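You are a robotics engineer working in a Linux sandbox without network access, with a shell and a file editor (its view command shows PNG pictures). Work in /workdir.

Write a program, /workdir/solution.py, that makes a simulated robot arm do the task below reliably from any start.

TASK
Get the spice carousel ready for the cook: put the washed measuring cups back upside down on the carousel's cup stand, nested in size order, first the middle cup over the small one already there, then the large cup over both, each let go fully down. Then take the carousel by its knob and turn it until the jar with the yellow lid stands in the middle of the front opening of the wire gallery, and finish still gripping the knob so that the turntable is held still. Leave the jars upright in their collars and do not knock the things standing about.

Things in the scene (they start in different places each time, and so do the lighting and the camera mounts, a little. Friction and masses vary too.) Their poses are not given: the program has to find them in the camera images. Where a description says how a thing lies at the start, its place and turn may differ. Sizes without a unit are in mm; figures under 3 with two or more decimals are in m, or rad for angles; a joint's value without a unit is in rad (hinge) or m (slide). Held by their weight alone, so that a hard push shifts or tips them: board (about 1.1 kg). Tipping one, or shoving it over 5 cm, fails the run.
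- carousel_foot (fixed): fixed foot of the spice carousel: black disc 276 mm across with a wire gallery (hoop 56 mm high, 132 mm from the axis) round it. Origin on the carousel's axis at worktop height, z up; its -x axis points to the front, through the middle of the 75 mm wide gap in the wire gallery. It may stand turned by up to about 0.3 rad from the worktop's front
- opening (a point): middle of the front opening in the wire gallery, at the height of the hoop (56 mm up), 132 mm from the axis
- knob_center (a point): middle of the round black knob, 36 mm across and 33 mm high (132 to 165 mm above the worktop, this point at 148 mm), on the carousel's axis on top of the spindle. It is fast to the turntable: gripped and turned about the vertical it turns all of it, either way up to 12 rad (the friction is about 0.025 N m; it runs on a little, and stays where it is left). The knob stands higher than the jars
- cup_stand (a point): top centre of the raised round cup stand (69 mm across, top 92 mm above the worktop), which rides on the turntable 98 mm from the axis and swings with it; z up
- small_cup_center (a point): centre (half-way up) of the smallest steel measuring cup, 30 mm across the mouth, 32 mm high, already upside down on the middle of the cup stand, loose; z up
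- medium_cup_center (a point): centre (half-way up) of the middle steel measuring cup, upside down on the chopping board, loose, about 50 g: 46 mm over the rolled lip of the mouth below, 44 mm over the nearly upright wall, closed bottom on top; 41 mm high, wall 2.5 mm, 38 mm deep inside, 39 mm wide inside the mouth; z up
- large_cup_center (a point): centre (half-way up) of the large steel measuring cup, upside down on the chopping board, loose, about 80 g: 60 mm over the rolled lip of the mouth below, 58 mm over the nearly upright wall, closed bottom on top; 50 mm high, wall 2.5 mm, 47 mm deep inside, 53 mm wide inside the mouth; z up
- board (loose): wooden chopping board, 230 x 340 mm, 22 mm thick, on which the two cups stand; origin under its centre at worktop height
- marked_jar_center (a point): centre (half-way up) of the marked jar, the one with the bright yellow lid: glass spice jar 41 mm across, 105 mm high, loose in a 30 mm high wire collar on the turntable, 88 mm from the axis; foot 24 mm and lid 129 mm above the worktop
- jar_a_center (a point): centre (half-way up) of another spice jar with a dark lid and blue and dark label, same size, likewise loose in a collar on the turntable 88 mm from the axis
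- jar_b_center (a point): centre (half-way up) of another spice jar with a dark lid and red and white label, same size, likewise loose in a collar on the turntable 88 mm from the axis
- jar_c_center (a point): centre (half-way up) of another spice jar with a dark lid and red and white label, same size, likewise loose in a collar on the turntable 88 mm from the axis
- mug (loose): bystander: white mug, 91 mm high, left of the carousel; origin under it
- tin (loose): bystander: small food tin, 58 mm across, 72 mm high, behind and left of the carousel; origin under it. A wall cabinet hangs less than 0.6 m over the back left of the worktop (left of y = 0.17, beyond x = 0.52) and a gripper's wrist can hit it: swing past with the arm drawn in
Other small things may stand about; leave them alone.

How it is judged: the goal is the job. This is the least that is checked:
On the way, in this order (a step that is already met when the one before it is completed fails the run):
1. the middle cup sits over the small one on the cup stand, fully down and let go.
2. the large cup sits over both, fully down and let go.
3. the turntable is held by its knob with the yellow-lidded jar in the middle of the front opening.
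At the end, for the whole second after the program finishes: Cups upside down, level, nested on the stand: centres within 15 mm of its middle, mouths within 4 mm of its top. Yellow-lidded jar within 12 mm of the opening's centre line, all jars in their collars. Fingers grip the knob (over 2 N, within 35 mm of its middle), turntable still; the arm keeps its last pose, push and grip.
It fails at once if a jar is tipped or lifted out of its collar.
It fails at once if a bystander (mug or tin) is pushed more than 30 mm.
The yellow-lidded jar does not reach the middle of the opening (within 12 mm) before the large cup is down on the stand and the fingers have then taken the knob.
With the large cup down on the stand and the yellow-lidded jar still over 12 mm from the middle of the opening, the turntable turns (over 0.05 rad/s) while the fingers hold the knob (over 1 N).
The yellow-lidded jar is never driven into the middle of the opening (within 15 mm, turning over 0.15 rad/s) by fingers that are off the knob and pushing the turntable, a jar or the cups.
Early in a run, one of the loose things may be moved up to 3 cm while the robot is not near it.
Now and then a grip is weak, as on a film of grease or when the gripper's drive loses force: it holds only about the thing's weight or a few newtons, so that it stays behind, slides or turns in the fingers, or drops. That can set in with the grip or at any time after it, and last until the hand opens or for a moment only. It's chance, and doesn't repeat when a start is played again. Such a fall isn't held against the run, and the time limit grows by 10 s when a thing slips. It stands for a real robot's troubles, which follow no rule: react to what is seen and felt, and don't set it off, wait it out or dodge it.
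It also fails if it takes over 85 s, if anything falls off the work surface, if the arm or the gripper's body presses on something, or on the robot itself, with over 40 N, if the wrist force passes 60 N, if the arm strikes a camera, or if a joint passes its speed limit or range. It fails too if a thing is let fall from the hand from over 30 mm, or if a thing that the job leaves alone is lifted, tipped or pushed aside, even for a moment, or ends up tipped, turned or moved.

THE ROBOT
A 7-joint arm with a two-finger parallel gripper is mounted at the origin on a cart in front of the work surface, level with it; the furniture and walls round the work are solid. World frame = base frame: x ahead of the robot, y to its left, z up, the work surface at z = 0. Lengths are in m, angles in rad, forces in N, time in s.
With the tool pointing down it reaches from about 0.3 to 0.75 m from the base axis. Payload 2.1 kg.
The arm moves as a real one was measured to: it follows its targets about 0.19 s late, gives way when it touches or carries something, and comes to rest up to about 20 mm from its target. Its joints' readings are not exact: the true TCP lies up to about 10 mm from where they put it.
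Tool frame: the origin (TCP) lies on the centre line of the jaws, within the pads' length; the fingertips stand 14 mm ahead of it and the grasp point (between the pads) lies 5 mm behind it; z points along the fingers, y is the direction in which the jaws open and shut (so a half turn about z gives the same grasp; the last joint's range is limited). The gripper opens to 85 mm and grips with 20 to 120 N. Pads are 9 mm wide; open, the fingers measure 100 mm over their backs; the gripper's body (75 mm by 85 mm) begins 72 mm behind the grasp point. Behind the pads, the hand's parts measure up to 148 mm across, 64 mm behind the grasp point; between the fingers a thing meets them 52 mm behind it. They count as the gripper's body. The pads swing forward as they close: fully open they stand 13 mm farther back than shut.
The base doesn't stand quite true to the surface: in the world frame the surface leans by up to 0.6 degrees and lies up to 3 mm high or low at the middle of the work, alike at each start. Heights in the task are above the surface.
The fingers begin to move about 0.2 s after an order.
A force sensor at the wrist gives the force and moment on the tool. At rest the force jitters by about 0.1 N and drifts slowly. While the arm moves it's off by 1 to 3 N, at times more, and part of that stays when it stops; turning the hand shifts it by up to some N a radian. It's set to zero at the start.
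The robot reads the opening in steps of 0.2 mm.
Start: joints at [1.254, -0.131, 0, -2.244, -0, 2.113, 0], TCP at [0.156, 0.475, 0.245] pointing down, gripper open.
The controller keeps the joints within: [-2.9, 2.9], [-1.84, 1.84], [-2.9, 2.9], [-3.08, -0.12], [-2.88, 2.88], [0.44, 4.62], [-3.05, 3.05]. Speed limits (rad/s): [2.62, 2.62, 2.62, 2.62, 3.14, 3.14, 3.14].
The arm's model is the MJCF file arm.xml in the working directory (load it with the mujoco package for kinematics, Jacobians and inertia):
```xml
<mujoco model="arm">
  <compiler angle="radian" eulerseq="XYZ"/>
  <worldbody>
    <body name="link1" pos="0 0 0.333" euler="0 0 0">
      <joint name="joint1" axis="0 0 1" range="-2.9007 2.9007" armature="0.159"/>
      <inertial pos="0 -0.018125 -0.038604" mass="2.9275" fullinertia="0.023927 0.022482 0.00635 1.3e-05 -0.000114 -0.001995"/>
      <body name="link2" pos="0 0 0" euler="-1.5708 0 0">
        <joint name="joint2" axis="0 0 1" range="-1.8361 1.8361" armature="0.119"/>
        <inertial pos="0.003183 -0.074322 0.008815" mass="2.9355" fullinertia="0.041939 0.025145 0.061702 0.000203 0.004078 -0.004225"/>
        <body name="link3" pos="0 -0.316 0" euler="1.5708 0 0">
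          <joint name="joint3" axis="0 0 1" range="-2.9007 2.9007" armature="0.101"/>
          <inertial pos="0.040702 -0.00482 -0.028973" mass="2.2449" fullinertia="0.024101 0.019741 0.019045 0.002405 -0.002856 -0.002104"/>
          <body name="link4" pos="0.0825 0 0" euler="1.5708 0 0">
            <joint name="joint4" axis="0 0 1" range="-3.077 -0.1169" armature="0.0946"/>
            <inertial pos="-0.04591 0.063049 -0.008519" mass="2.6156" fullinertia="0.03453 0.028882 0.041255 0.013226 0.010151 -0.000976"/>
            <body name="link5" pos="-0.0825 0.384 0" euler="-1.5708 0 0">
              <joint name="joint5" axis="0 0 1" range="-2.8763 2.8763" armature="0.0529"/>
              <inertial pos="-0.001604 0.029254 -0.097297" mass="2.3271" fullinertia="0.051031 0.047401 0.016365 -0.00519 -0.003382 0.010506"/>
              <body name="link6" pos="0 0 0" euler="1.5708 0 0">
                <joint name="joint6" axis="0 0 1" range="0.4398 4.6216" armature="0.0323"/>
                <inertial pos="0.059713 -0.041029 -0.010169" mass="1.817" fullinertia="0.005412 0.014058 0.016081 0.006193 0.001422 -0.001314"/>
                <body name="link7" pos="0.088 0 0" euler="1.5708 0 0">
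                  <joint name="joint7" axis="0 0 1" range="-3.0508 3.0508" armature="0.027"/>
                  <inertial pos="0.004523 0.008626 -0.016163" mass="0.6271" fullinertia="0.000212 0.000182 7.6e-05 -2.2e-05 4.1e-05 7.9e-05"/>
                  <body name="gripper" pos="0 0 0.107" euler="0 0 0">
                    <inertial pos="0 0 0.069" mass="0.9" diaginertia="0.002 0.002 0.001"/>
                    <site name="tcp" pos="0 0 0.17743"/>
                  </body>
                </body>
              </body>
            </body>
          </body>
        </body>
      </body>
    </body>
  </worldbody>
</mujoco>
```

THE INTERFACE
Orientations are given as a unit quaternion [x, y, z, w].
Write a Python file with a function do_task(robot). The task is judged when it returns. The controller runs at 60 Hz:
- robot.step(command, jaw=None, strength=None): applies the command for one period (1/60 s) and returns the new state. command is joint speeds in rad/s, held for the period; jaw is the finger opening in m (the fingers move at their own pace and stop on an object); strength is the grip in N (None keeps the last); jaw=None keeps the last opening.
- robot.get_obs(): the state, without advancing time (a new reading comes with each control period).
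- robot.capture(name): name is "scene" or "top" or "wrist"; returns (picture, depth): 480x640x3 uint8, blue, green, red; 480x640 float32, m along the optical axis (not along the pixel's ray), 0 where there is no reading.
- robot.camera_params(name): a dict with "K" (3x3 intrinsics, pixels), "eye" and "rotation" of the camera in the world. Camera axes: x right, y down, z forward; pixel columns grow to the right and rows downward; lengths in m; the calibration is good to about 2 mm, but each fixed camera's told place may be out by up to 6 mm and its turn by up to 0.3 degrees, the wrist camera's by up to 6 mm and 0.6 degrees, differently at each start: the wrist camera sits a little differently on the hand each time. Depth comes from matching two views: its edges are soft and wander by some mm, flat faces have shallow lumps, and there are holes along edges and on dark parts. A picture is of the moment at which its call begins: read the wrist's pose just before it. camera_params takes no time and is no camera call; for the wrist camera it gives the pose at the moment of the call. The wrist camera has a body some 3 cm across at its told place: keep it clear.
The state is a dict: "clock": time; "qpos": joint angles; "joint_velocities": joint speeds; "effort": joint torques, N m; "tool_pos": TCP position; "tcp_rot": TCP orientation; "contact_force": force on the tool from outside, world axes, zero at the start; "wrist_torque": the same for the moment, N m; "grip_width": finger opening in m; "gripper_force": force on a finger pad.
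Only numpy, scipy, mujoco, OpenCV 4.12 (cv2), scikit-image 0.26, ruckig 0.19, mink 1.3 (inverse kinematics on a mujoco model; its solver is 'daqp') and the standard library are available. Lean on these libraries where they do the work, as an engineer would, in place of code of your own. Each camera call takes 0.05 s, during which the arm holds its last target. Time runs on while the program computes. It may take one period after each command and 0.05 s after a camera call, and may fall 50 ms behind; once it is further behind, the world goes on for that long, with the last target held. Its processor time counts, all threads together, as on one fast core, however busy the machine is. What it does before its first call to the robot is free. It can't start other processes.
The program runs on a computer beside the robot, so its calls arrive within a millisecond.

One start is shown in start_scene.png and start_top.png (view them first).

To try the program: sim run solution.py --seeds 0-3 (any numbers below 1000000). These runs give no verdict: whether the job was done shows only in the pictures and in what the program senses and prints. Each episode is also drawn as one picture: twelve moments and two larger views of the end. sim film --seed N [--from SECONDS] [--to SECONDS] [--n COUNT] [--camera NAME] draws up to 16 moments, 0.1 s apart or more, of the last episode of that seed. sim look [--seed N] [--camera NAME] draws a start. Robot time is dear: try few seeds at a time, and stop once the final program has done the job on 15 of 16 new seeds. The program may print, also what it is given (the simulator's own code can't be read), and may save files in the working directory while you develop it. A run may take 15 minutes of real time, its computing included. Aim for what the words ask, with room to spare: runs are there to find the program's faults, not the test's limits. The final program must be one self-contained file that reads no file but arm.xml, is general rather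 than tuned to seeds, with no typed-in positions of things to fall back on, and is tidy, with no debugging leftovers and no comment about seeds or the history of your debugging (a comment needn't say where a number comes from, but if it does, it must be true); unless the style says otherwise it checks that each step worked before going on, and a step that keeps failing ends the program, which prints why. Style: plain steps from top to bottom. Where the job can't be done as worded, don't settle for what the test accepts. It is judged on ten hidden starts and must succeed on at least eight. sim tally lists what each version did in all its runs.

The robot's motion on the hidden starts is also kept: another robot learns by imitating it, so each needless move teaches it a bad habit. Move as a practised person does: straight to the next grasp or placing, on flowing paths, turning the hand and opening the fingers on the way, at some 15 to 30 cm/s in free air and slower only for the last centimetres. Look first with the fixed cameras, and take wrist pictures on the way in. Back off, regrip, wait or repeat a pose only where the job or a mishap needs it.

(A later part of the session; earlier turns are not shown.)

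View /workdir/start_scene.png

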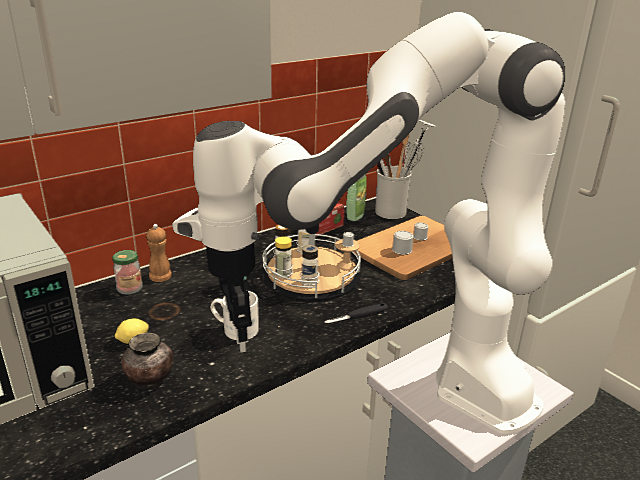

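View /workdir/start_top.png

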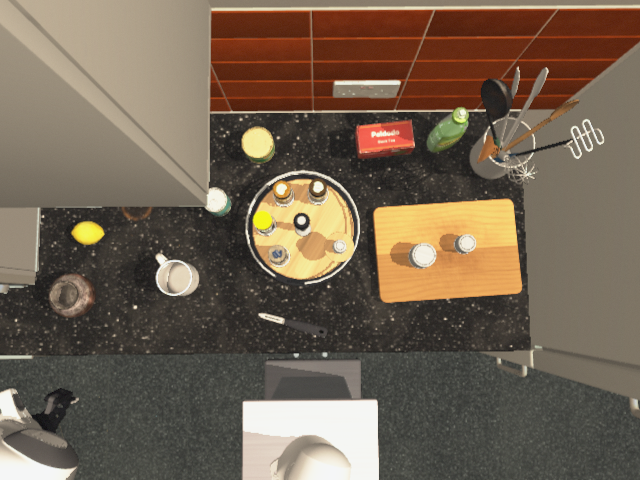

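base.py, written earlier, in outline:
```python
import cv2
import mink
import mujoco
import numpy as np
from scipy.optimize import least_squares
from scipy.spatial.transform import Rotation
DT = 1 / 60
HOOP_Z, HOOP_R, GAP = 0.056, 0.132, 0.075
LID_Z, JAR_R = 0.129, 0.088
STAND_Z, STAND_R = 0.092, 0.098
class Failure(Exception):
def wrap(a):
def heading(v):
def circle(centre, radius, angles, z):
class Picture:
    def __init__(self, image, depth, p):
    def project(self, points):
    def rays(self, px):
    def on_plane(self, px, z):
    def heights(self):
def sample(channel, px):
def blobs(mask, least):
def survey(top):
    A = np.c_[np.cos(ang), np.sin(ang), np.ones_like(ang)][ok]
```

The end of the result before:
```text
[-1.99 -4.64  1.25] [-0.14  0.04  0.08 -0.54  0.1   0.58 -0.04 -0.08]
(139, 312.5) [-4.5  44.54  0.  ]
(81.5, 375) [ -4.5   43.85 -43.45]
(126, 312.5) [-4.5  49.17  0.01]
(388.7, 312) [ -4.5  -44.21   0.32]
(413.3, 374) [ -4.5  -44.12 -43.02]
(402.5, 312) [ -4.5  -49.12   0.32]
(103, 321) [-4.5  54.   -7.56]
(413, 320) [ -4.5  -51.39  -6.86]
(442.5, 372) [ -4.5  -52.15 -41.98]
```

```bash
cd /workdir; cat > vis2.py <<'E'
from base import *
PAD_EDGES = np.array([
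    [(-4.5, 44.2, -2), (-4.5, 44.1, -42), (0, 0.6, 0)],
    [(-4.5, 45.0, 0.2), (-4.5, 48.5, 0.2), (0.5, 0, 0)],
    [(-4.0, 44.1, -43.2), (0, 44.1, -43.2), (0, 0.5, 0)],
    [(4.5, 42.7, 0), (4.5, 42.7, -20), (0, -0.6, 0)],
    [(-4.0, 42.7, 1), (4.0, 42.7, 1), (0, -0.5, 0)]]) / 1000
def camera_shift(pic):
    edges = np.concatenate([PAD_EDGES, PAD_EDGES * [1, -1, 1]])
    along = np.linspace(edges[:, 0], edges[:, 1], 6)
    sides = np.stack([along + edges[:, 2], along - edges[:, 2]]).reshape(2, 1, -1, 3)
    grey = np.log(pic.image.mean(2, dtype=np.float32) + 15)
    shift = np.zeros(3)
    for reach, count, blur in ((0.009, 19, 1.6), (0.0016, 13, 0.9)):
        steps = np.linspace(-reach, reach, count)
        tries = shift + np.stack(np.meshgrid(steps, steps, steps), -1).reshape(-1, 3)
        light, dark = sample(cv2.GaussianBlur(grey, None, blur), pic.project(sides - tries[:, None]))
        score = np.tanh((light - dark) / 0.6).mean(1)
        shift = tries[np.argmax(score)]
    return shift, score.max()

def fit_circle(pic, px, radius, guess):
    rays = pic.rays(px)
    def miss(c):
        p = pic.eye + rays * (c[2] - pic.eye[2]) / rays[:, 2:]
        return np.hypot(*(p[:, :2] - c[:2]).T) - radius
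    r = least_squares(miss, guess, loss="cauchy", f_scale=2e-4, x_scale=1e-3, max_nfev=20)
    return r.x, np.abs(r.fun) < 4e-4

def find_ring(pic, guess, radius, reach):
    cell = 0.0005
    n = round((reach + 1.1*radius) / cell) + 4
    corners = np.float32([(0, 0), (2*n, 0), (2*n, 2*n), (0, 2*n)])
    px = pic.project(guess + np.c_[(corners - n) * cell, np.zeros(4)])
    H = cv2.getPerspectiveTransform(np.float32(px), corners)
    grey = cv2.cvtColor(pic.image, cv2.COLOR_BGR2GRAY).astype(np.float32)
    plan = cv2.GaussianBlur(cv2.warpPerspective(grey, H, (2*n+1, 2*n+1)), None, .8)
    closed = cv2.morphologyEx(plan, cv2.MORPH_CLOSE, cv2.getStructuringElement(cv2.MORPH_ELLIPSE, (7, 7)))
    line = np.minimum((closed - plan) / (closed + 40), .2)
    best = (-1,)
    for scale in (0.92, .96, 1, 1.04, 1.08):
        r = radius * scale / cell; k = int(r) + 4
        d = np.hypot(*np.mgrid[-k:k+1, -k:k+1]) - r
        t = np.exp(-d**2 / 2).astype(np.float32)
        _, score, _, at = cv2.minMaxLoc(cv2.matchTemplate(line, t / t.sum(), cv2.TM_CCORR))
        if score > best[0]:
            p = guess + np.r_[(np.array(at) + k - n) * cell, 0]
            best = (score, pic.eye + (p - pic.eye) / scale)
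    c = best[1]
    ang = np.linspace(0, 2*np.pi, 72, endpoint=False)
    dr = np.linspace(-.0018, .0018, 19)
    for _ in range(2):
        prof = sample(grey, pic.project(circle(c, radius + dr, ang[:, None], c[2])))
        level = np.minimum(prof[:, :3].max(1), prof[:, -3:].max(1))[:, None]
        dip = np.clip(.92 - prof / (level + 1), 0, None)
        seen = dip.max(1) > .1
        if seen.sum() < 30: return None, best[0], seen.mean()
        px = pic.project(circle(c, radius + dip[seen] @ dr / dip[seen].sum(1), ang[seen], c[2]))
        c, good = fit_circle(pic, px, radius, c)
    return c, best[0], good.sum() / 72
E
cat > v9.py <<'E'
from vis2 import *
import pickle,glob,time
np.set_printoptions(precision=1,suppress=True,linewidth=200)
def toolpic(im,dp,p,o):
    P=Picture(im,dp,p);Rt=Rotation.from_quat(o['tcp_rot']).as_matrix();P.eye=Rt.T@(P.eye-o['tool_pos']);P.R=Rt.T@P.R;return P
for f in sorted(glob.glob('data/p*.pkl')):
    d=pickle.load(open(f,'rb'));t=time.time();s,sc=camera_shift(toolpic(*d['wrist'],d['obs']));print(f,s*1e3,sc,time.time()-t)
for f in sorted(glob.glob('data/h*.pkl')):
    s,log,pics=pickle.load(open(f,'rb'))
    sh,sc=camera_shift(toolpic(*pics[4][1:]));print(sh*1e3,sc,s['cups'],s['stand'],s['axis'])
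    for tag,im,dp,p,o in pics[:-2]:
        P=Picture(im,dp,p);P.eye+=Rotation.from_quat(o['tcp_rot']).apply(sh);h=P.heights()
        for nm,g,r in(('S',np.r_[s['stand'],.124],.0100),('M',np.r_[s['cups'][0][1][:2],.063],.017),('L',np.r_[s['cups'][1][1][:2],.072],.024)):
            t=time.time();c,sc,q=find_ring(P,g,r,.03);t=time.time()-t
            if c is not None:
                zd=np.nanmedian(sample(h,P.project(circle(c,r*np.array([[.2],[.5]]),np.arange(0,6.28,.3),c[2]))))
                print(tag,nm,c*1e3,'%.2f %.2f t%.3f'%(sc,q,t),'zdepth %.1f r(depth) %.2f r(nom) %.2f'%(zd*1e3,r*1e3*(P.eye[2]-zd)/(P.eye[2]-c[2]),r*1e3*(P.eye[2]-g[2])/(P.eye[2]-c[2])),'eye',P.eye*1e3)
E
python v9.py 2>&1 | grep -v -i warn
```

```text
data/p0_924.pkl [-3.   1.3  2. ] 0.754343 0.09222793579101562
data/p1_930.pkl [ 0.5 -0.5  2.5] 0.7712713 0.05717015266418457
data/p2_927.pkl [-2.3 -4.7  1. ] 0.75695395 0.049660682678222656
data/p3_928.pkl [-3.7  0.3 -0.7] 0.74416 0.04648613929748535
data/p4_970.pkl [ 1.5 -0.5 -4.5] 0.7364177 0.04733419418334961
data/p5_973.pkl [ 4.7  0.7 -2.5] 0.7391083 0.046421051025390625
[-3.   1.3  2. ] 0.7958525 [(np.int32(255), array([ 0.5, -0.3,  0.1])), (np.int32(560), array([ 0.4, -0.4,  0.1]))] [ 0.5 -0.1] [ 0.6 -0. ]
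in1 S [ 541.3 -108.9   98. ] 0.18 1.00 t0.006 zdepth 127.4 r(depth) 8.98 r(nom) 9.10 eye [382.4 -91.3 386.2]
in1 M [ 455.5 -278.1   48.7] 0.17 0.99 t0.005 zdepth 68.2 r(depth) 16.02 r(nom) 16.28 eye [382.4 -91.3 386.2]
in1 L [ 427.6 -326.8   92.7] 0.04 0.38 t0.007 zdepth 314.9 r(depth) 5.83 r(nom) 25.69 eye [382.4 -91.3 386.2]
in2 M [ 450.8 -273.5   51.2] 0.18 0.97 t0.005 zdepth 67.2 r(depth) 16.00 r(nom) 16.27 eye [ 442.3 -170.4  324.3]
in2 L [ 451.2 -396.1   50. ] 0.02 0.36 t0.006 zdepth 255.3 r(depth) 6.04 r(nom) 22.08 eye [ 442.3 -170.4  324.3]
m13 M [ 450.  -272.2   53.7] 0.18 1.00 t0.005 zdepth 67.1 r(depth) 15.99 r(nom) 16.30 eye [ 457.8 -187.5  280. ]
m13 L [ 430.4 -334.4   74.7] 0.02 0.22 t0.007 zdepth 45.4 r(depth) 27.42 r(nom) 24.32 eye [ 457.8 -187.5  280. ]
m85 M [ 450.3 -271.6   56.5] 0.18 0.99 t0.005 zdepth 67.0 r(depth) 16.00 r(nom) 16.38 eye [ 461.4 -189.7  234.4]
m85 L [ 409.9 -348.8   55.5] 0.01 0.40 t0.007 zdepth 166.3 r(depth) 9.14 r(nom) 21.79 eye [ 461.4 -189.7  234.4]
l13 M [ 448.3 -265.7   51.9] 0.19 1.00 t0.006 zdepth 66.2 r(depth) 15.93 r(nom) 16.16 eye [ 445.3 -295.7  278.2]
l13 L [ 434.  -383.2   67.8] 0.16 1.00 t0.007 zdepth 76.6 r(depth) 22.99 r(nom) 23.52 eye [ 445.3 -295.7  278.2]
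s-50 S [ 524.  -111.6  103.3] 0.18 0.99 t0.005 zdepth 128.7 r(depth) 8.95 r(nom) 9.15 eye [540.5 -79.9 345.6]
s-50 M [ 446.2 -280.3   51.2] 0.16 0.92 t0.005 zdepth 68.9 r(depth) 15.98 r(nom) 16.32 eye [540.5 -79.9 345.6]
s-50 L [ 410.7 -333.3   74.7] 0.00 0.33 t0.009 zdepth 287.0 r(depth) 5.20 r(nom) 24.24 eye [540.5 -79.9 345.6]
s0 S [ 525.1 -116.9  105.7] 0.16 0.90 t0.005 zdepth 128.9 r(depth) 8.95 r(nom) 9.17 eye [540.9 -29.9 325.7]
s0 M [ 454.7 -257.2   34.3] 0.06 0.40 t0.007 zdepth 251.3 r(depth) 4.34 r(nom) 15.33 eye [540.9 -29.9 325.7]
s0 L [ 393.2 -428.2   54.8] 0.00 0.26 t0.008 zdepth 268.0 r(depth) 5.11 r(nom) 22.48 eye [540.9 -29.9 325.7]
k22 S [ 524.3 -127.   103.5] 0.18 1.00 t0.005 zdepth 130.2 r(depth) 8.99 r(nom) 9.22 eye [561.5  61.1 367. ]
k22 M [ 410.2 -249.6   39.4] 0.01 0.44 t0.006 zdepth 306.2 r(depth) 3.15 r(nom) 15.77 eye [561.5  61.1 367. ]
k22 L [ 390.  -437.3   50.6] 0.00 0.15 t0.008 zdepth 305.8 r(depth) 4.64 r(nom) 22.38 eye [561.5  61.1 367. ]
k185 S [ 525.7 -126.8  106.6] 0.04 0.50 t0.007 zdepth 261.8 r(depth) 3.15 r(nom) 9.23 eye [565.4  61.  333.1]
k185 M [ 402.9 -335.4   30.7] 0.00 0.40 t0.008 zdepth 272.9 r(depth) 3.38 r(nom) 15.18 eye [565.4  61.  333.1]
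k185 L [ 386.5 -448.8   46.8] 0.00 0.29 t0.007 zdepth 273.4 r(depth) 5.01 r(nom) 21.88 eye [565.4  61.  333.1]
kend S [ 532.8 -120.3  108.1] 0.19 1.00 t0.005 zdepth 130.3 r(depth) 9.02 r(nom) 9.30 eye [493.7   4.6 334.9]
[-2.3 -4.7  1. ] 0.716259 [(np.int32(255), array([ 0.5, -0.4,  0.1])), (np.int32(435), array([ 0.5, -0.3,  0.1]))] [ 0.6 -0. ] [0.6 0.1]
in0 S [502.6 -39.8 146.8] 0.03 0.31 t0.008 zdepth 335.8 r(depth) 2.51 r(nom) 10.90 eye [302.4   7.  399.2]
in0 M [ 473.4 -330.1   64.2] 0.00 0.31 t0.007 zdepth 339.4 r(depth) 3.03 r(nom) 17.06 eye [302.4   7.  399.2]
in0 L [ 470.6 -315.1   44. ] 0.03 0.25 t0.009 zdepth 337.3 r(depth) 4.18 r(nom) 22.11 eye [302.4   7.  399.2]
in1 M [ 517.8 -390.1   51.3] 0.15 0.92 t0.006 zdepth 71.3 r(depth) 15.99 r(nom) 16.41 eye [ 433.9 -176.9  388.2]
in1 L [ 499.4 -291.2   64.1] 0.15 1.00 t0.006 zdepth 78.6 r(depth) 22.93 r(nom) 23.41 eye [ 433.9 -176.9  388.2]
in2 M [ 512.3 -385.4   53.3] 0.18 0.99 t0.005 zdepth 70.3 r(depth) 15.93 r(nom) 16.39 eye [ 501.  -270.5  324.4]
in2 L [ 494.8 -287.6   65.2] 0.16 0.99 t0.006 zdepth 77.6 r(depth) 22.85 r(nom) 23.37 eye [ 501.  -270.5  324.4]
m13 M [ 511.1 -383.8   55.9] 0.18 1.00 t0.005 zdepth 69.6 r(depth) 15.96 r(nom) 16.46 eye [ 518.8 -291.1  280.5]
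m13 L [ 493.8 -286.3   66.6] 0.16 1.00 t0.006 zdepth 77.3 r(depth) 22.80 r(nom) 23.40 eye [ 518.8 -291.1  280.5]
m85 M [ 511.2 -383.1   58.6] 0.17 0.92 t0.005 zdepth 69.6 r(depth) 15.93 r(nom) 16.57 eye [ 522.3 -293.6  234.4]
m85 L [ 493.9 -285.7   68.8] 0.15 0.99 t0.006 zdepth 76.9 r(depth) 22.82 r(nom) 23.53 eye [ 522.3 -293.6  234.4]
l13 M [ 537.8 -378.7   45. ] 0.04 0.36 t0.009 zdepth 211.1 r(depth) 4.83 r(nom) 15.68 eye [ 510.6 -203.7  277. ]
l13 L [ 496.2 -289.5   68.3] 0.16 0.99 t0.006 zdepth 78.1 r(depth) 22.88 r(nom) 23.58 eye [ 510.6 -203.7  277. ]
s-50 S [553.8 -51.4 104. ] 0.17 1.00 t0.004 zdepth 129.6 r(depth) 8.94 r(nom) 9.17 eye [566.6 -16.8 345.7]
s-50 M [ 466.3 -427.1   40.3] 0.00 0.22 t0.006 zdepth 279.0 r(depth) 3.71 r(nom) 15.74 eye [566.6 -16.8 345.7]
s-50 L [ 480.2 -266.4   42.5] 0.02 0.35 t0.009 zdepth 276.4 r(depth) 5.49 r(nom) 21.67 eye [566.6 -16.8 345.7]
s0 S [554.8 -56.3 106.5] 0.18 1.00 t0.004 zdepth 130.0 r(depth) 8.96 r(nom) 9.22 eye [566.4  33.4 331.2]
s0 M [ 466.1 -434.5   39.5] 0.00 0.12 t0.008 zdepth 264.7 r(depth) 3.87 r(nom) 15.63 eye [566.4  33.4 331.2]
s0 L [ 446.  -335.9   48.9] 0.00 0.22 t0.009 zdepth 264.9 r(depth) 5.64 r(nom) 22.04 eye [566.4  33.4 331.2]
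k22 L [ 442.1 -348.    42.4] 0.00 0.26 t0.007 zdepth 304.0 r(depth) 4.62 r(nom) 21.81 eye [595.6 114.  366.3]
k185 S [528.8 -15.3 143.4] 0.05 0.49 t0.006 zdepth 235.7 r(depth) 5.13 r(nom) 11.03 eye [597.8 114.2 332.9]
k185 M [ 454.6 -474.2   22. ] 0.00 0.29 t0.007 zdepth 245.9 r(depth) 4.76 r(nom) 14.76 eye [597.8 114.2 332.9]
k185 L [ 446.4 -329.2   56.6] 0.00 0.25 t0.010 zdepth 267.0 r(depth) 5.73 r(nom) 22.66 eye [597.8 114.2 332.9]
kend S [565.8 -60.6 107.9] 0.19 1.00 t0.005 zdepth 130.9 r(depth) 8.99 r(nom) 9.29 eye [482.8  81.4 336. ]
```

```bash
cd /workdir; sed -i 's/,.0100)/,.009)/; s/,.017)/,.016)/; s/,.024))/,.023))/; s/if c is not None:/if c is not None and q>.7:/' v9.py
cat >> v9.py <<'E'
        if tag[0]=='k' or tag=='s0':
            g=cv2.cvtColor(im,cv2.COLOR_BGR2GRAY);hsv=cv2.cvtColor(im,cv2.COLOR_BGR2HSV)
            for nm,m in(('cap',(g>65)&(h>.155)&(h<.185)&(hsv[...,1]<60)),('lid',cv2.inRange(hsv,(24,150,60),(36,255,255))>0)):
                b=blobs(cv2.morphologyEx(m.astype('u1'),cv2.MORPH_OPEN,np.ones((3,3))),500)
                if not b:continue
                a,c,k=max(b,key=lambda x:x[0]);z=np.nanmedian(h[k]);ct=max(cv2.findContours(k.astype('u1'),0,1)[0],key=len)[:,0];p=P.on_plane(ct,z);cc=p.mean(0)
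                print('   ',tag,nm,cc*1e3,np.linalg.norm(p-cc,axis=1).mean()*1e3,np.median(hsv[k],0),np.percentile(g[k],[5,50,95]))
E
python v9.py 2>&1 | grep -v -i warn | tail -n +7 | cut -c1-130
```

```text
[-3.   1.3  2. ] 0.7958525 [(np.int32(255), array([ 0.5, -0.3,  0.1])), (np.int32(560), array([ 0.4, -0.4,  0.1]))] [ 0.5 -0.1] [ 
in1 S [ 525.4 -107.2  126.8] 0.18 1.00 t0.006 zdepth 127.4 r(depth) 8.98 r(nom) 9.10 eye [382.4 -91.3 386.2]
in1 M [ 451.2 -267.1   68.6] 0.16 0.99 t0.006 zdepth 68.2 r(depth) 16.02 r(nom) 16.28 eye [382.4 -91.3 386.2]
in2 M [ 450.3 -267.4   67.3] 0.17 0.97 t0.007 zdepth 67.2 r(depth) 16.00 r(nom) 16.27 eye [ 442.3 -170.4  324.3]
m13 M [ 450.4 -267.2   67. ] 0.17 1.00 t0.006 zdepth 67.2 r(depth) 15.99 r(nom) 16.30 eye [ 457.8 -187.5  280. ]
m85 M [ 450.9 -266.8   67. ] 0.17 0.99 t0.007 zdepth 67.0 r(depth) 16.00 r(nom) 16.38 eye [ 461.4 -189.7  234.4]
l13 M [ 448.1 -267.5   65.2] 0.19 1.00 t0.006 zdepth 66.2 r(depth) 15.93 r(nom) 16.16 eye [ 445.3 -295.7  278.2]
l13 L [ 434.4 -379.5   76.6] 0.17 1.00 t0.006 zdepth 76.6 r(depth) 22.99 r(nom) 23.52 eye [ 445.3 -295.7  278.2]
s-50 S [ 525.6 -108.4  127.5] 0.18 0.99 t0.006 zdepth 128.7 r(depth) 8.95 r(nom) 9.15 eye [540.5 -79.9 345.6]
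s-50 M [ 451.8 -268.5   68.5] 0.15 0.92 t0.008 zdepth 68.9 r(depth) 15.98 r(nom) 16.32 eye [540.5 -79.9 345.6]
s0 S [ 526.7 -108.2  127.6] 0.16 0.93 t0.006 zdepth 128.9 r(depth) 8.94 r(nom) 9.16 eye [540.9 -29.9 325.7]
    s0 cap [560.3 -13.1 169.9] 9.077696169154777 [ 19.  17. 214.] [154. 210. 213.]
k22 S [ 528.  -108.2  129.9] 0.18 1.00 t0.006 zdepth 130.2 r(depth) 8.99 r(nom) 9.22 eye [561.5  61.1 367. ]
    k22 cap [561.3 -13.3 171.1] 8.977885278784392 [ 19.  21. 108.] [ 91. 105. 187.]
    k22 lid [551.7  74.  134.1] 20.460734361980332 [ 27. 197. 239.] [204. 208. 210.]
    k185 cap [561.8 -12.9 171.1] 8.903904136771807 [19. 23. 99.] [85.9 96.  99. ]
    k185 lid [552.1  74.2 134.1] 20.51270193489427 [ 27. 200. 228.] [193. 197. 200.]
kend S [ 528.9 -107.9  130.7] 0.18 1.00 t0.005 zdepth 130.3 r(depth) 9.02 r(nom) 9.30 eye [493.7   4.6 334.9]
    kend cap [561.5 -13.3 171.1] 8.980746824935673 [ 19.  21. 110.] [ 90. 106. 110.]
    kend lid [548.9  69.7 133.4] 20.49691982756378 [ 26. 228. 243.] [133.2 201.  205. ]
[-2.3 -4.7  1. ] 0.716259 [(np.int32(255), array([ 0.5, -0.4,  0.1])), (np.int32(435), array([ 0.5, -0.3,  0.1]))] [ 0.6 -0. ] [0.
in1 M [ 512.8 -377.6   71.2] 0.14 0.92 t0.006 zdepth 71.2 r(depth) 16.00 r(nom) 16.41 eye [ 433.9 -176.9  388.2]
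in1 L [ 496.6 -286.4   77.6] 0.15 1.00 t0.007 zdepth 78.6 r(depth) 22.93 r(nom) 23.41 eye [ 433.9 -176.9  388.2]
in2 M [ 511.6 -378.6   69.2] 0.17 0.99 t0.006 zdepth 70.3 r(depth) 15.93 r(nom) 16.39 eye [ 501.  -270.5  324.4]
in2 L [ 495.1 -286.8   76. ] 0.15 0.99 t0.007 zdepth 77.6 r(depth) 22.85 r(nom) 23.37 eye [ 501.  -270.5  324.4]
m13 M [ 511.5 -378.3   69.1] 0.18 1.00 t0.006 zdepth 69.6 r(depth) 15.96 r(nom) 16.46 eye [ 518.8 -291.1  280.5]
m13 L [ 494.9 -286.5   75.6] 0.16 1.00 t0.006 zdepth 77.3 r(depth) 22.80 r(nom) 23.40 eye [ 518.8 -291.1  280.5]
m85 M [ 511.8 -377.8   69. ] 0.18 0.92 t0.006 zdepth 69.6 r(depth) 15.94 r(nom) 16.58 eye [ 522.3 -293.6  234.4]
m85 L [ 495.1 -286.    75.7] 0.16 0.99 t0.006 zdepth 76.9 r(depth) 22.82 r(nom) 23.53 eye [ 522.3 -293.6  234.4]
l13 L [ 496.8 -286.    77. ] 0.17 1.00 t0.006 zdepth 78.1 r(depth) 22.88 r(nom) 23.58 eye [ 510.6 -203.7  277. ]
s-50 S [555.1 -47.9 128.2] 0.17 1.00 t0.005 zdepth 129.6 r(depth) 8.94 r(nom) 9.17 eye [566.6 -16.8 345.7]
s0 S [556.  -47.3 128.9] 0.18 1.00 t0.006 zdepth 130.0 r(depth) 8.95 r(nom) 9.22 eye [566.4  33.4 331.2]
    s0 cap [557.   51.3 170.6] 8.976253769482684 [ 18.  30. 207.] [165. 198. 202.]
    k22 cap [558.5  51.8 171.7] 9.036125254590184 [ 18.  36. 132.] [ 97.2 123.  188. ]
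    k22 lid [600.5 129.5 136.1] 20.465793091035508 [ 28. 214. 232.] [196. 200. 202.]
    k185 cap [558.9  52.1 171.6] 8.931591857143896 [ 19.  36. 111.] [ 93. 106. 177.]
    k185 lid [600.5 129.8 135.9] 20.470035916983978 [ 27. 218. 221.] [186. 190. 193.]
kend S [557.5 -46.4 130.7] 0.19 1.00 t0.006 zdepth 130.9 r(depth) 8.99 r(nom) 9.29 eye [482.8  81.4 336. ]
    kend cap [558.   52.  171.6] 9.006852030079857 [ 19.  33. 119.] [ 94. 114. 118.]
    kend lid [594.9 114.3 137.6] 6.910075756901357 [ 27.  254.5 234. ] [118. 194. 197.]
```

```bash
cd /workdir; cat > solution.py <<'E'
"""Nest the measuring cups on the spice carousel, then turn the yellow-lidded jar to the front.

The top camera gives the layout. The wrist camera, located on the hand by the finger pads it sees,
gives each grasp and placing on the way in. Lengths are in m, angles in rad.
"""
from collections import deque, namedtuple

import cv2
import mink
import mujoco
import numpy as np
import ruckig
from scipy.optimize import least_squares
from scipy.spatial.transform import Rotation

cv2.setNumThreads(1)

# The things. `ring` is the radius of the dark ring on a cup's closed end.
Cup = namedtuple("Cup", "name width height ring")
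SMALL = Cup("small cup", 0.028, 0.032, 0.009)
MIDDLE = Cup("middle cup", 0.044, 0.041, 0.016)
LARGE = Cup("large cup", 0.058, 0.050, 0.023)
BOARD_Z = 0.022
STAND_Z, STAND_ORBIT = 0.092, 0.098
HOOP_Z, HOOP_RADIUS, GAP_WIDTH = 0.056, 0.132, 0.075
LID_Z, LID_RADIUS, JAR_ORBIT = 0.129, 0.0205, 0.088
KNOB_TOP, KNOB_WIDTH, CAP_RADIUS = 0.165, 0.036, 0.009

# The hand. Each pad edge is: start, end, short step towards its lighter side (tool frame, open).
OPEN = 0.085
PAD_EDGES = np.array([
    [(-4.5, 44.2, -2.0), (-4.5, 44.1, -42.0), (0, 0.6, 0)],
    [(-4.5, 45.0, 0.2), (-4.5, 48.5, 0.2), (0.5, 0, 0)],
    [(-4.0, 44.1, -43.2), (0.0, 44.1, -43.2), (0, 0.5, 0)],
    [(4.5, 42.7, 0.0), (4.5, 42.7, -20.0), (0, -0.6, 0)],
    [(-4.0, 42.7, 1.0), (4.0, 42.7, 1.0), (0, -0.5, 0)]]) / 1000

# The arm's servo as identified from a recorded motion: springs and dampers at the joints and at
# the flange, dry friction, and the torque it lacks to carry itself.
DT = 1 / 60
START_JOINTS = np.array([1.254, -0.131, 0, -2.244, 0, 2.113, 0])
JOINT_SPRING = np.diag([48, 30, 45, 26, 35, 25, 10.5])
JOINT_DAMPER = np.diag([6.5, 7.4, 5.0, 6.3, 3.0, 2.6, 1.4])
FLANGE_SPRING = np.diag([390] * 3 + [14] * 3)
FLANGE_DAMPER = np.diag([36] * 3 + [1.9] * 3)
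FRICTION = np.array([0.83, 1.1, 0.65, 0.82, 0.35, 0.61, 0.37])
SAG = np.array([0, -2.4, 0, 1.7, 0, 0.45, 0])
DELAY_STEPS = 4

# The moves.
FAST, GENTLE, SLOW = 0.30, 0.12, 0.03
GRIP_FORCE = 50
GRIP_HEIGHT = 0.024       # TCP above a cup's mouth
CARRY_GAP = 0.022         # a carried cup's mouth above the cups on the stand
ATTEMPTS = 4


class Failure(Exception):
    """A step that cannot be completed; the message says why."""


def wrap(angle):
    return (angle + np.pi) % (2 * np.pi) - np.pi


def heading(vector):
    return np.arctan2(vector[1], vector[0])


def apart(a, b):
    """Horizontal distance."""
    return np.hypot(a[0] - b[0], a[1] - b[1])


def up(height):
    return np.array([0, 0, height])


def around(count):
    return np.linspace(0, 2 * np.pi, count, endpoint=False)


def circle(centre, radius, angles, z):
    x, y = centre[0] + radius * np.cos(angles), centre[1] + radius * np.sin(angles)
    return np.stack(np.broadcast_arrays(x, y, z), -1)


# ---------------------------------------------------------------- seeing

class Picture:
    """One camera picture with the camera's pose, and for the wrist camera the hand's pose."""

    def __init__(self, robot, name, shift=np.zeros(3)):
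        state, params = robot.get_obs(), robot.camera_params(name)
        self.image, self.depth = robot.capture(name)
        self.tcp, self.hand = state["tool_pos"], Rotation.from_quat(state["tcp_rot"])
        self.focal, self.centre = params["K"][0, 0], params["K"][:2, 2]
        self.eye = params["eye"] + self.hand.apply(shift)
        self.axes = Rotation.from_quat(params["rotation"]).as_matrix()

    def project(self, points):
        local = (points - self.eye) @ self.axes
        return local[..., :2] / local[..., 2:] * self.focal + self.centre

    def on_plane(self, pixel, z):
        ray = self.axes @ np.append((pixel - self.centre) / self.focal, 1)
        return self.eye + ray * (z - self.eye[2]) / ray[2]

    def read(self, channel, points):
        """The values of a one-channel image where the world points appear."""
        return sample(channel, self.project(points))

    def heights(self):
        v, u = np.ogrid[:self.depth.shape[0], :self.depth.shape[1]]
        a, b, c = self.axes[2]
        slope = (a * (u - self.centre[0]) + b * (v - self.centre[1])) / self.focal + c
        return np.where(self.depth > 0, self.eye[2] + slope * self.depth, np.nan).astype(np.float32)


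def sample(channel, pixels):
    grid = pixels.reshape(-1, pixels.shape[-2], 2).astype(np.float32)
    return cv2.remap(channel, grid, None, cv2.INTER_LINEAR).reshape(pixels.shape[:-1])


def blobs(mask, least_area):
    """(centre pixel, mask) of each patch, largest first."""
    _, labels, stats, centres = cv2.connectedComponentsWithStats(mask.astype(np.uint8))
    areas = stats[:, cv2.CC_STAT_AREA]
    return [(centres[i], labels == i) for i in np.argsort(-areas) if i and areas[i] >= least_area]


def worktop_heights(top):
    heights = top.heights()
    return heights - np.median(heights[np.abs(heights) < 0.018])


def find_yellow_lid(top, heights):
    hsv = cv2.cvtColor(top.image, cv2.COLOR_BGR2HSV)
    yellow = cv2.inRange(hsv, (26, 140, 120), (36, 255, 255))
    for pixel, mask in blobs(yellow, 120):
        if np.mean(np.abs(heights[mask] - LID_Z) < 0.025) > 0.3:
            return top.on_plane(pixel, LID_Z)
    raise Failure("the yellow lid is not in the top picture")


def find_gallery(top, lid):
    """The carousel's axis, from the bright hoop, and the heading of the gap in the hoop."""
    grey = top.image.min(2).astype(np.float32)
    tries = circle(lid, JAR_ORBIT + np.linspace(-0.006, 0.006, 7)[:, None], around(250), 0)
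    tries = tries.reshape(-1, 1, 3)
    inner, hoop, outer = (top.read(grey, tries + circle((0, 0), HOOP_RADIUS + d, around(48), HOOP_Z))
                          for d in (-0.006, 0, 0.006))
    scores = np.clip(hoop - np.maximum(inner, outer), 0, 60).mean(1)
    if scores.max() < 20:
        raise Failure("the wire gallery is not in the top picture")
    axis = np.average(tries[:, 0], 0, np.maximum(scores - 0.85 * scores.max(), 0))

    angles = np.pi + np.arange(-0.9, 0.9, 0.005)
    radii = HOOP_RADIUS + np.linspace(-0.002, 0.001, 4)
    wire = top.read(grey, circle(axis, radii, angles[:, None], HOOP_Z)).max(1)
    fronts = np.pi + np.arange(-0.45, 0.45, 0.0025)
    past_end = np.abs(angles - fronts[:, None]) - np.arcsin(GAP_WIDTH / 2 / HOOP_RADIUS)
    template = np.clip(past_end / 0.03, -1, 1) * (np.abs(past_end) < 0.15)
    return axis, fronts[np.argmax(template @ wire)]


def find_stand(top, heights, axis):
    tries = circle(axis, STAND_ORBIT, around(300), STAND_Z)
    shelf = top.read(heights, tries[:, None] + circle((0, 0), 0.024, around(32), 0))
    return tries[np.argmin(np.fmin(np.abs(shelf - STAND_Z - 0.005), 0.04).mean(1))]


def find_cups_on_board(top, heights):
    """The tops of the steel things with board all round them, by cup."""
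    hsv = cv2.cvtColor(top.image, cv2.COLOR_BGR2HSV)
    steel = (hsv[..., 1] < 70) & (hsv[..., 2] > 70) & (heights > 0.04) & (heights < 0.095)
    wood = (cv2.inRange(hsv, (8, 90, 60), (30, 255, 255)) > 0) & (np.abs(heights - BOARD_Z) < 0.015)
    pixels = []
    for pixel, _ in blobs(steel, 120):
        surround = circle(top.on_plane(pixel, BOARD_Z + MIDDLE.height), 0.05, around(32), BOARD_Z)
        if top.read(wood.astype(np.float32), surround).mean() > 0.5:
            pixels.append(pixel)
    if len(pixels) < 2:
        raise Failure("the two cups are not on the board in the top picture")
    return {cup: top.on_plane(pixel, BOARD_Z + cup.height)
            for cup, pixel in zip((LARGE, MIDDLE), pixels)}


def find_camera_shift(wrist):
    """How far the wrist camera sits from its told place (tool frame), from the open pads' edges."""
    edges = np.concatenate([PAD_EDGES, PAD_EDGES * [1, -1, 1]])
    along = np.linspace(edges[:, 0], edges[:, 1], 6)
    sides = np.stack([along + edges[:, 2], along - edges[:, 2]]).reshape(2, 1, -1, 3)
    brightness = np.log(wrist.image.mean(2, dtype=np.float32) + 15)
    shift = np.zeros(3)
    for reach, count, blur in ((0.009, 19, 1.6), (0.0016, 13, 0.9)):
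        steps = np.linspace(-reach, reach, count)
        tries = shift + np.stack(np.meshgrid(steps, steps, steps), -1).reshape(-1, 3)
        points = wrist.tcp + (sides - tries[:, None]) @ wrist.hand.as_matrix().T
        light, dark = wrist.read(cv2.GaussianBlur(brightness, None, blur), points)
        scores = np.tanh((light - dark) / 0.6).mean(1)
        shift = tries[np.argmax(scores)]
    if scores.max() < 0.4:
        raise Failure("the finger pads are not in the wrist picture")
    return shift


def dark_lines(view):
    grey = view.mean(2)
    filled = cv2.morphologyEx(grey, cv2.MORPH_CLOSE, cv2.getStructuringElement(cv2.MORPH_ELLIPSE, (9, 9)))
    return (filled - grey) / (filled + 40)


def outlines(channel):
    slope = np.hypot(*np.gradient(channel))
    return slope / (cv2.dilate(channel, np.ones((9, 9))) + 40)


def light_outlines(view):
    return outlines(view.mean(2))


def yellow_outlines(view):
    blue, green, red = cv2.split(view)
    return outlines(np.maximum(2 * green - red - blue, 0))


def find_circle(wrist, guess, radius, reach, lines):
    """Centre of a level circle of known radius within `reach` of the guess, or None.

    `lines` marks the circle in a plan view. Its apparent size gives its height.
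    """
    cell, faint = 0.0004, 0.05
    half = round((reach + 1.1 * radius) / cell) + 5
    corners = np.float32([(0, 0), (1, 0), (1, 1), (0, 1)]) * 2 * half

    def to_world(cells):
        return guess + np.c_[(cells - half) * cell, np.zeros(len(cells))]

    warp = cv2.getPerspectiveTransform(np.float32(wrist.project(to_world(corners))), corners)
    view = cv2.warpPerspective(wrist.image, warp, (2 * half + 1,) * 2).astype(np.float32)
    marks = lines(cv2.GaussianBlur(view, None, 0.8))

    matches = []
    for size in radius / cell * np.linspace(0.9, 1.1, 7):
        k = int(size) + 4
        template = np.exp(-(np.hypot(*np.mgrid[-k:k + 1, -k:k + 1]) - size) ** 2 / 2)
        template = np.float32(template / template.sum())
        _, score, _, at = cv2.minMaxLoc(cv2.matchTemplate(np.minimum(marks, 0.2), template, cv2.TM_CCORR))
        matches.append((score, at[0] + k, at[1] + k, size))
    _, x, y, size = max(matches)

    angles, radii = around(72), size + np.linspace(-4, 4, 17)
    across = sample(marks, circle((x, y), radii, angles[:, None], 0)[..., :2])
    seen = across.max(1) > faint
    if seen.mean() < 0.6:
        return None
    weights = np.maximum(across - 0.5 * across.max(1, keepdims=True), 0)[seen]
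    points = circle((x, y), weights @ radii / weights.sum(1), angles[seen], 0)[:, :2]
    fit = least_squares(lambda c: np.hypot(*(points - c[:2]).T) - c[2], (x, y, size),
                        loss="cauchy", f_scale=0.5, max_nfev=15)
    if np.sum(np.abs(fit.fun) < 1) < 0.6 * len(angles):
        return None
    return wrist.eye + (to_world(fit.x[None, :2])[0] - wrist.eye) * radius / (fit.x[2] * cell)


def find_cup(wrist, cup, guess, reach):
    """Centre of the closed end of an upside-down cup, or None."""
    return find_circle(wrist, guess, cup.ring, reach, dark_lines)


# ---------------------------------------------------------------- moving

class Arm:
    """Moves the downward-pointing hand (x, y, z, yaw) in straight strokes that may overlap.

    Overlapping strokes add up, which rounds corners and lets a correction join a move under way.
    """

    def __init__(self, robot):
        self.robot = robot
        self.model = mujoco.MjModel.from_xml_path("arm.xml")
        self.plan = mink.Configuration(self.model, START_JOINTS)
        self.hand_task = mink.FrameTask("tcp", "site", position_cost=1.0, orientation_cost=0.5)
        self.elbow_task = mink.PostureTask(self.model, np.array([0, 0, 0.02, 0, 0, 0, 0]) + 1e-4)
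        self.elbow_task.set_target(START_JOINTS)
        self.limits = [mink.ConfigurationLimit(self.model)]
        start = self.plan.get_transform_frame_to_world("tcp", "site")
        self.goal = np.append(start.translation(), heading(start.rotation().as_matrix()[:, 0]))
        self.pose = self.goal.copy()
        self.strokes, self.time, self.pace = [], 0.0, 1.0
        self.history = deque([START_JOINTS] * (DELAY_STEPS + 1), DELAY_STEPS + 1)
        self.velocity, self.acceleration = np.zeros(7), np.zeros(7)
        self.target, self.offset, self.trim = START_JOINTS.copy(), np.zeros(7), SAG.copy()
        self.yielding = False
        self.jaw = OPEN
        self.camera_shift = np.zeros(3)
        self.state = robot.get_obs()

    @property
    def tcp(self):
        return self.state["tool_pos"]

    @property
    def time_left(self):
        return max([end for end, _, _ in self.strokes], default=self.time) - self.time

    def look(self):
        return Picture(self.robot, "wrist", self.camera_shift)

    def go(self, xy=None, z=None, yaw=None, speed=FAST):
        """Start a stroke that changes the given parts of the goal."""
        goal = self.goal.copy()
        if xy is not None:
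            goal[:2] = xy[:2]
        if z is not None:
            goal[2] = z
        if yaw is not None:
            goal[3] = yaw
        change = goal - self.goal
        length = max(np.linalg.norm(change[:3]), 0.22 * abs(change[3]), 1e-5)
        request, profile = ruckig.InputParameter(1), ruckig.Trajectory(1)
        request.current_position, request.target_position = [1.0], [0.0]
        request.max_velocity = [speed / length]
        request.max_acceleration, request.max_jerk = [0.7 / length], [3.0 / length]
        ruckig.Ruckig(1).calculate(request, profile)
        self.strokes.append((self.time + profile.duration, profile, change))
        self.goal = goal

    def finish(self, early=0.0, unless=lambda: False):
        """Run until `early` seconds before the strokes end. False if `unless` cut it short."""
        while self.time_left > early:
            self.step()
            if unless():
                return False
        return True

    def wait(self, seconds):
        for _ in range(round(seconds / DT)):
            self.step()

    def halt(self, seconds=0.2):
        """Brake along the path and drop the rest of it."""
        for self.pace in np.linspace(1, 0, round(seconds / DT)):
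            self.step()
        self.strokes, self.goal, self.pace = [], self.pose.copy(), 1.0

    def advance_plan(self):
        self.time += self.pace * DT
        self.strokes = [stroke for stroke in self.strokes if stroke[0] > self.time]
        self.pose = self.goal.copy()
        for end, profile, change in self.strokes:
            self.pose -= change * profile.at_time(profile.duration - end + self.time)[0][0]
        pointing_down = mink.SO3.from_z_radians(self.pose[3]) @ mink.SO3.from_x_radians(np.pi)
        self.hand_task.set_target(mink.SE3.from_rotation_and_translation(pointing_down, self.pose[:3]))
        velocity = mink.solve_ik(self.plan, [self.hand_task, self.elbow_task], DT, "daqp",
                                 damping=1e-6, limits=self.limits)
        self.plan.integrate_inplace(velocity, DT)
        self.velocity, self.acceleration = velocity, (velocity - self.velocity) / DT
        self.history.append(self.plan.q)

    def step(self):
        """One control period: lead the plan by what the servo's springs need to follow it."""
        state = self.robot.get_obs()
        missed = round((state["clock"] - self.state["clock"]) / DT)
        for _ in range(1 + min(missed, 8)):
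            self.advance_plan()
        error = self.history[0] - state["qpos"]
        if self.yielding:
            error[:6] = 0

        data, jacobian, inertial = self.plan.data, np.zeros((6, 7)), np.zeros(7)
        mujoco.mj_forward(self.model, data)
        mujoco.mj_jacBody(self.model, data, jacobian[:3], jacobian[3:], self.model.body("gripper").id)
        mujoco.mj_mulM(self.model, data, inertial, self.acceleration)
        spring = JOINT_SPRING + jacobian.T @ FLANGE_SPRING @ jacobian
        damper = JOINT_DAMPER + jacobian.T @ FLANGE_DAMPER @ jacobian
        self.trim += 1.5 * DT * spring @ np.clip(error, -0.005, 0.005)
        friction = 0.9 * FRICTION * np.tanh((self.velocity + 5 * error) / 0.02)
        torque = inertial + damper @ self.velocity + friction + self.trim
        self.offset += 0.5 * (np.linalg.solve(spring, torque) + 0.4 * error - self.offset)

        command = np.clip((self.plan.q + self.offset - self.target) / DT, -2.2, 2.2)
        self.target += command * DT
        self.state = self.robot.step(command, self.jaw, GRIP_FORCE)

    def grip(self, width):
        """Close the fingers; True if they stop on something of that width."""
        self.jaw = 0.0
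        widths = deque(maxlen=5)
        for _ in range(round(1.5 / DT)):
            self.step()
            widths.append(self.state["grip_width"])
            if len(widths) == 5 and np.ptp(widths) < 0.0005 and self.state["gripper_force"] > 0.2:
                break
        return self.holds(width)

    def holds(self, width):
        return abs(self.state["grip_width"] - width) < 0.005

    def release(self, width):
        """Open the fingers, and return once they are clear of a thing of that width."""
        self.jaw = min(width + 0.028, OPEN)
        for _ in range(round(1.5 / DT)):
            self.step()
            if self.state["grip_width"] > width + 0.008:
                return
        raise Failure("the fingers do not open")


# ---------------------------------------------------------------- the cups

def fly_to_cup(arm, top, yaw):
    """Head for a point above the cup, staying high until near it."""
    if apart(arm.goal, top) > 0.03:
        arm.go(xy=top, yaw=yaw)
        arm.finish(early=0.9)
    arm.go(xy=top, z=top[2] + 0.06, yaw=yaw)
    arm.finish(early=0.45)


def pick_up(arm, cup, top):
    """Look, come down round the cup and grip it. Returns where its top is, and whether it is held."""
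    arm.jaw = min(cup.width + 0.028, OPEN)
    top = find_cup(arm.look(), cup, top, 0.05)
    if top is None:
        raise Failure(f"the {cup.name} is not standing where it was")
    arm.go(xy=top)
    arm.finish(early=0.45)
    arm.go(z=top[2] - cup.height + GRIP_HEIGHT, speed=GENTLE)
    arm.finish(early=0.1)
    return top, arm.grip(cup.width)


def see_in_hand(arm, wrist, cup, offset):
    """The held cup's top relative to the TCP; the earlier value if it cannot be seen."""
    top = find_cup(wrist, cup, wrist.tcp + offset, 0.008)
    return offset if top is None else top - wrist.tcp


def carry(arm, cup, top, under, under_top):
    offset = top - arm.tcp
    lost = lambda: not arm.holds(cup.width)
    arm.go(z=under_top[2] + CARRY_GAP + GRIP_HEIGHT)
    arm.finish(early=0.55, unless=lost)
    arm.go(xy=under_top)
    arm.finish(unless=lambda: lost() or apart(arm.tcp, under_top) < 0.085)
    if lost():
        raise Failure("lost")
    wrist = arm.look()
    offset2 = see_in_hand(arm, wrist, cup, offset)
    seen = find_cup(wrist, under, under_top, 0.035)
    print(cup.name, "offset", offset * 1e3, offset2 * 1e3, "under", under_top * 1e3, seen * 1e3)
    offset = offset2
    arm.go(xy=seen - offset)
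    arm.finish(early=0.15)
    seat = seen + up(cup.height - under.height)
    z = seat[2] - offset[2]
    arm.go(z=z + 0.006, speed=0.09)
    arm.finish(early=0.25)
    arm.go(z=z - 0.003, speed=SLOW)
    base = arm.state["contact_force"][2]
    arm.finish(unless=lambda: arm.state["contact_force"][2] - base > 4)
    arm.halt(0.05)
    arm.yielding = True
    print(" down", (arm.tcp + offset - seat) * 1e3, arm.state["contact_force"][2] - base, arm.state["clock"])
    arm.release(cup.width)
    arm.yielding = False
    arm.go(z=seat[2] + 0.05)
    arm.finish(early=0.55)
    placed = find_cup(arm.look(), cup, seat, 0.015)
    print(" placed", (placed - seat) * 1e3)
    arm.finish(early=0.4)
    return placed


def turn(arm, axis, lid, front, level):
    knob = np.append(axis[:2], KNOB_TOP + level)
    lid = lid + up(level)
    way = wrap(front - heading(lid - axis))
    facing = front - np.pi - way
    yaw = np.clip(arm.goal[3], facing - 0.5, facing + 0.5)
    yaw = np.clip(yaw, -2.7, 2.7)
    arm.jaw = KNOB_WIDTH + 0.028
    arm.go(xy=knob, yaw=yaw)
    arm.finish(early=0.5)
    wrist = arm.look()
    knob = find_circle(wrist, knob, CAP_RADIUS, 0.03, light_outlines)
    arm.go(xy=knob)
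    arm.finish(early=0.3)
    arm.go(z=knob[2] - 0.016, speed=GENTLE)
    arm.finish(early=0.1)
    arm.yielding = True
    print("knob", knob * 1e3, arm.grip(KNOB_WIDTH), arm.state["grip_width"])
    wrist = arm.look()
    knob = find_circle(wrist, knob, CAP_RADIUS, 0.01, light_outlines)
    lid = find_circle(wrist, lid, LID_RADIUS, 0.04, yellow_outlines)
    print(knob * 1e3, wrist.tcp * 1e3, lid * 1e3, way)
    way += wrap(front - heading(lid - knob) - way)
    arm.go(yaw=arm.goal[3] + way, speed=0.25)
    arm.finish()
    arm.wait(0.2)
    wrist = arm.look()
    knob = find_circle(wrist, knob, CAP_RADIUS, 0.01, light_outlines)
    lid = find_circle(wrist, circle(knob, JAR_ORBIT, front, lid[2]), LID_RADIUS, 0.04, yellow_outlines)
    print("end", knob * 1e3, wrist.tcp * 1e3, lid * 1e3, wrap(front - heading(lid - knob)))


def do_task(robot):
    arm = Arm(robot)
    top = Picture(robot, "top")
    heights = worktop_heights(top)
    lid = find_yellow_lid(top, heights)
    axis, front = find_gallery(top, lid)
    stand = find_stand(top, heights, axis)
    tops = find_cups_on_board(top, heights)
    arm.camera_shift = find_camera_shift(arm.look())
    arm.state = robot.get_obs()
    under, under_top = SMALL, stand + up(SMALL.height)
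    for cup in (MIDDLE, LARGE):
        fly_to_cup(arm, tops[cup], -np.pi / 2)
        seen, held = pick_up(arm, cup, tops[cup])
        print(cup.name, seen * 1e3, (seen - tops[cup]) * 1e3, held, arm.state["grip_width"], arm.state["clock"])
        under, under_top = cup, carry(arm, cup, seen, under, under_top)
    turn(arm, axis, lid, front, under_top[2] - STAND_Z - LARGE.height)
E
cat > wrap.py <<'E'

# ---- development wrapper
import pickle, traceback
np.set_printoptions(precision=1, suppress=True, linewidth=200)
class Rec:
    def __init__(s, r): s.r = r; s.log = []; s.pics = []; s.arm=None
    def get_obs(s): return s.r.get_obs()
    def camera_params(s, n): return s.r.camera_params(n)
    def capture(s, n):
        o = s.r.get_obs(); p = s.r.camera_params(n); im, dp = s.r.capture(n); s.pics.append((n, im, dp, p, o)); return im, dp
    def step(s, c, jaw=None, strength=None):
        o = s.r.step(c, jaw, strength); s.log.append((s.arm.pose.copy(), np.array(c), jaw, o)); return o
_task = do_task; _init = Arm.__init__
def _i(self, robot): _init(self, robot); robot.arm = self
Arm.__init__ = _i
def do_task(robot):
    r = Rec(robot)
    try: _task(r)
    except Exception: print(traceback.format_exc()[-900:])
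    o = robot.get_obs(); print('finished', round(o['clock'], 1), 'grip', round(o['gripper_force'], 1), round(o['grip_width'] * 1e3, 1))
    r.capture('wrist'); r.capture('scene'); r.capture('top')
    tag = '%05d' % (abs(r.pics[0][3]['eye'].sum()) * 1e7 % 1e5); print('tag', tag)
    pickle.dump((r.log, r.pics, r.arm.camera_shift), open(f'data/r{tag}.pkl', 'wb'))
E
cat > dev.sh <<'E'
cat solution.py wrap.py > dev.py; sim run dev.py --seeds $1
E
sh dev.sh 0-1
```

```text
seed 0: ran (20.17 s, 0.07 s of it while the program computed)
  peaks (forces smoothed over 0.04 s; joint_speed as a share of its limit): {'wrist_N': 8.69, 'joint_speed': 0.38}
  printed:
    middle cup [ 450.  -267.7   67. ] [-1.7 -9.3  4. ] True 0.042168 4.7
    middle cup offset [-1.7  2.  15.3] [-0.   3.6 16.8] under [527.6 -98.7 124. ] [ 525.6 -107.6  126.7]
     down [1.3 0.7 0.1] 1.8568342447923887 7.5667
     placed [0.8 0.7 1.9]
    large cup [ 435.  -379.9   77.4] [ -1.6 -13.1   5.4] True 0.058463999999999995 11.0167
    large cup offset [-0.6  1.9 23.7] [ 0.2  2.5 24.6] under [ 526.4 -106.9  137.6] [ 524.4 -107.6  136.1]
     down [1.4 0.8 1.7] 0.8846191438693985 14.15
     placed [1.4 0.6 1.6]
    knob [560.7 -13.3 171.3] True 0.034103999999999995
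    [562.  -11.7 173.1] [562.1 -13.4 153.5] [550.3  73.7 135.7] 1.1631232823373354
    end [560.5 -12.1 173.5] [562.4 -13.4 153.5] [478.1  10.7 134.8] -0.017790332019583133
    finished 18.7 grip 51.1 34.1
    tag 11418
seed 1: ran (21.85 s, 0.1 s of it while the program computed)
  peaks (forces smoothed over 0.04 s; joint_speed as a share of its limit): {'wrist_N': 7.74, 'joint_speed': 0.38}
  printed:
    middle cup [ 511.3 -379.    69.1] [  4.9 -16.7   6.1] True 0.04368 5.1667
    middle cup offset [-1.9  2.4 15.9] [-0.2  3.4 17.1] under [551.6 -35.1 124. ] [554.6 -47.6 129. ]
     down [ 1.  -0.1  0.4] 0.539161443086602 8.3833
     placed [ 1.1 -0.4  0.1]
    large cup [ 497.7 -286.1   78.2] [  9.7 -19.2   6.2] True 0.057456 11.7333
    large cup offset [-1.4  1.2 24.1] [ 0.1  1.4 24.8] under [555.7 -47.9 138.1] [554.1 -48.7 136.9]
     down [0.9 0.7 1.5] 0.5367539564246925 14.7333
     placed [1.  0.4 1.3]
    knob [557.6  51.3 170.7] True 0.034103999999999995
    [558.6  53.  172.9] [558.5  50.3 152.6] [598.  130.5 136.8] 2.333384780754905
    end [557.1  51.3 173.2] [560.   52.8 152.7] [475.1  25.5 134.6] -0.03290322638765808
    finished 20.4 grip 52.4 34.1
    tag 57923
seed 0 drawn, picture: /workdir/pics/film_10_0.png
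seed 1 drawn, picture: /workdir/pics/film_10_1.png
2 run
```

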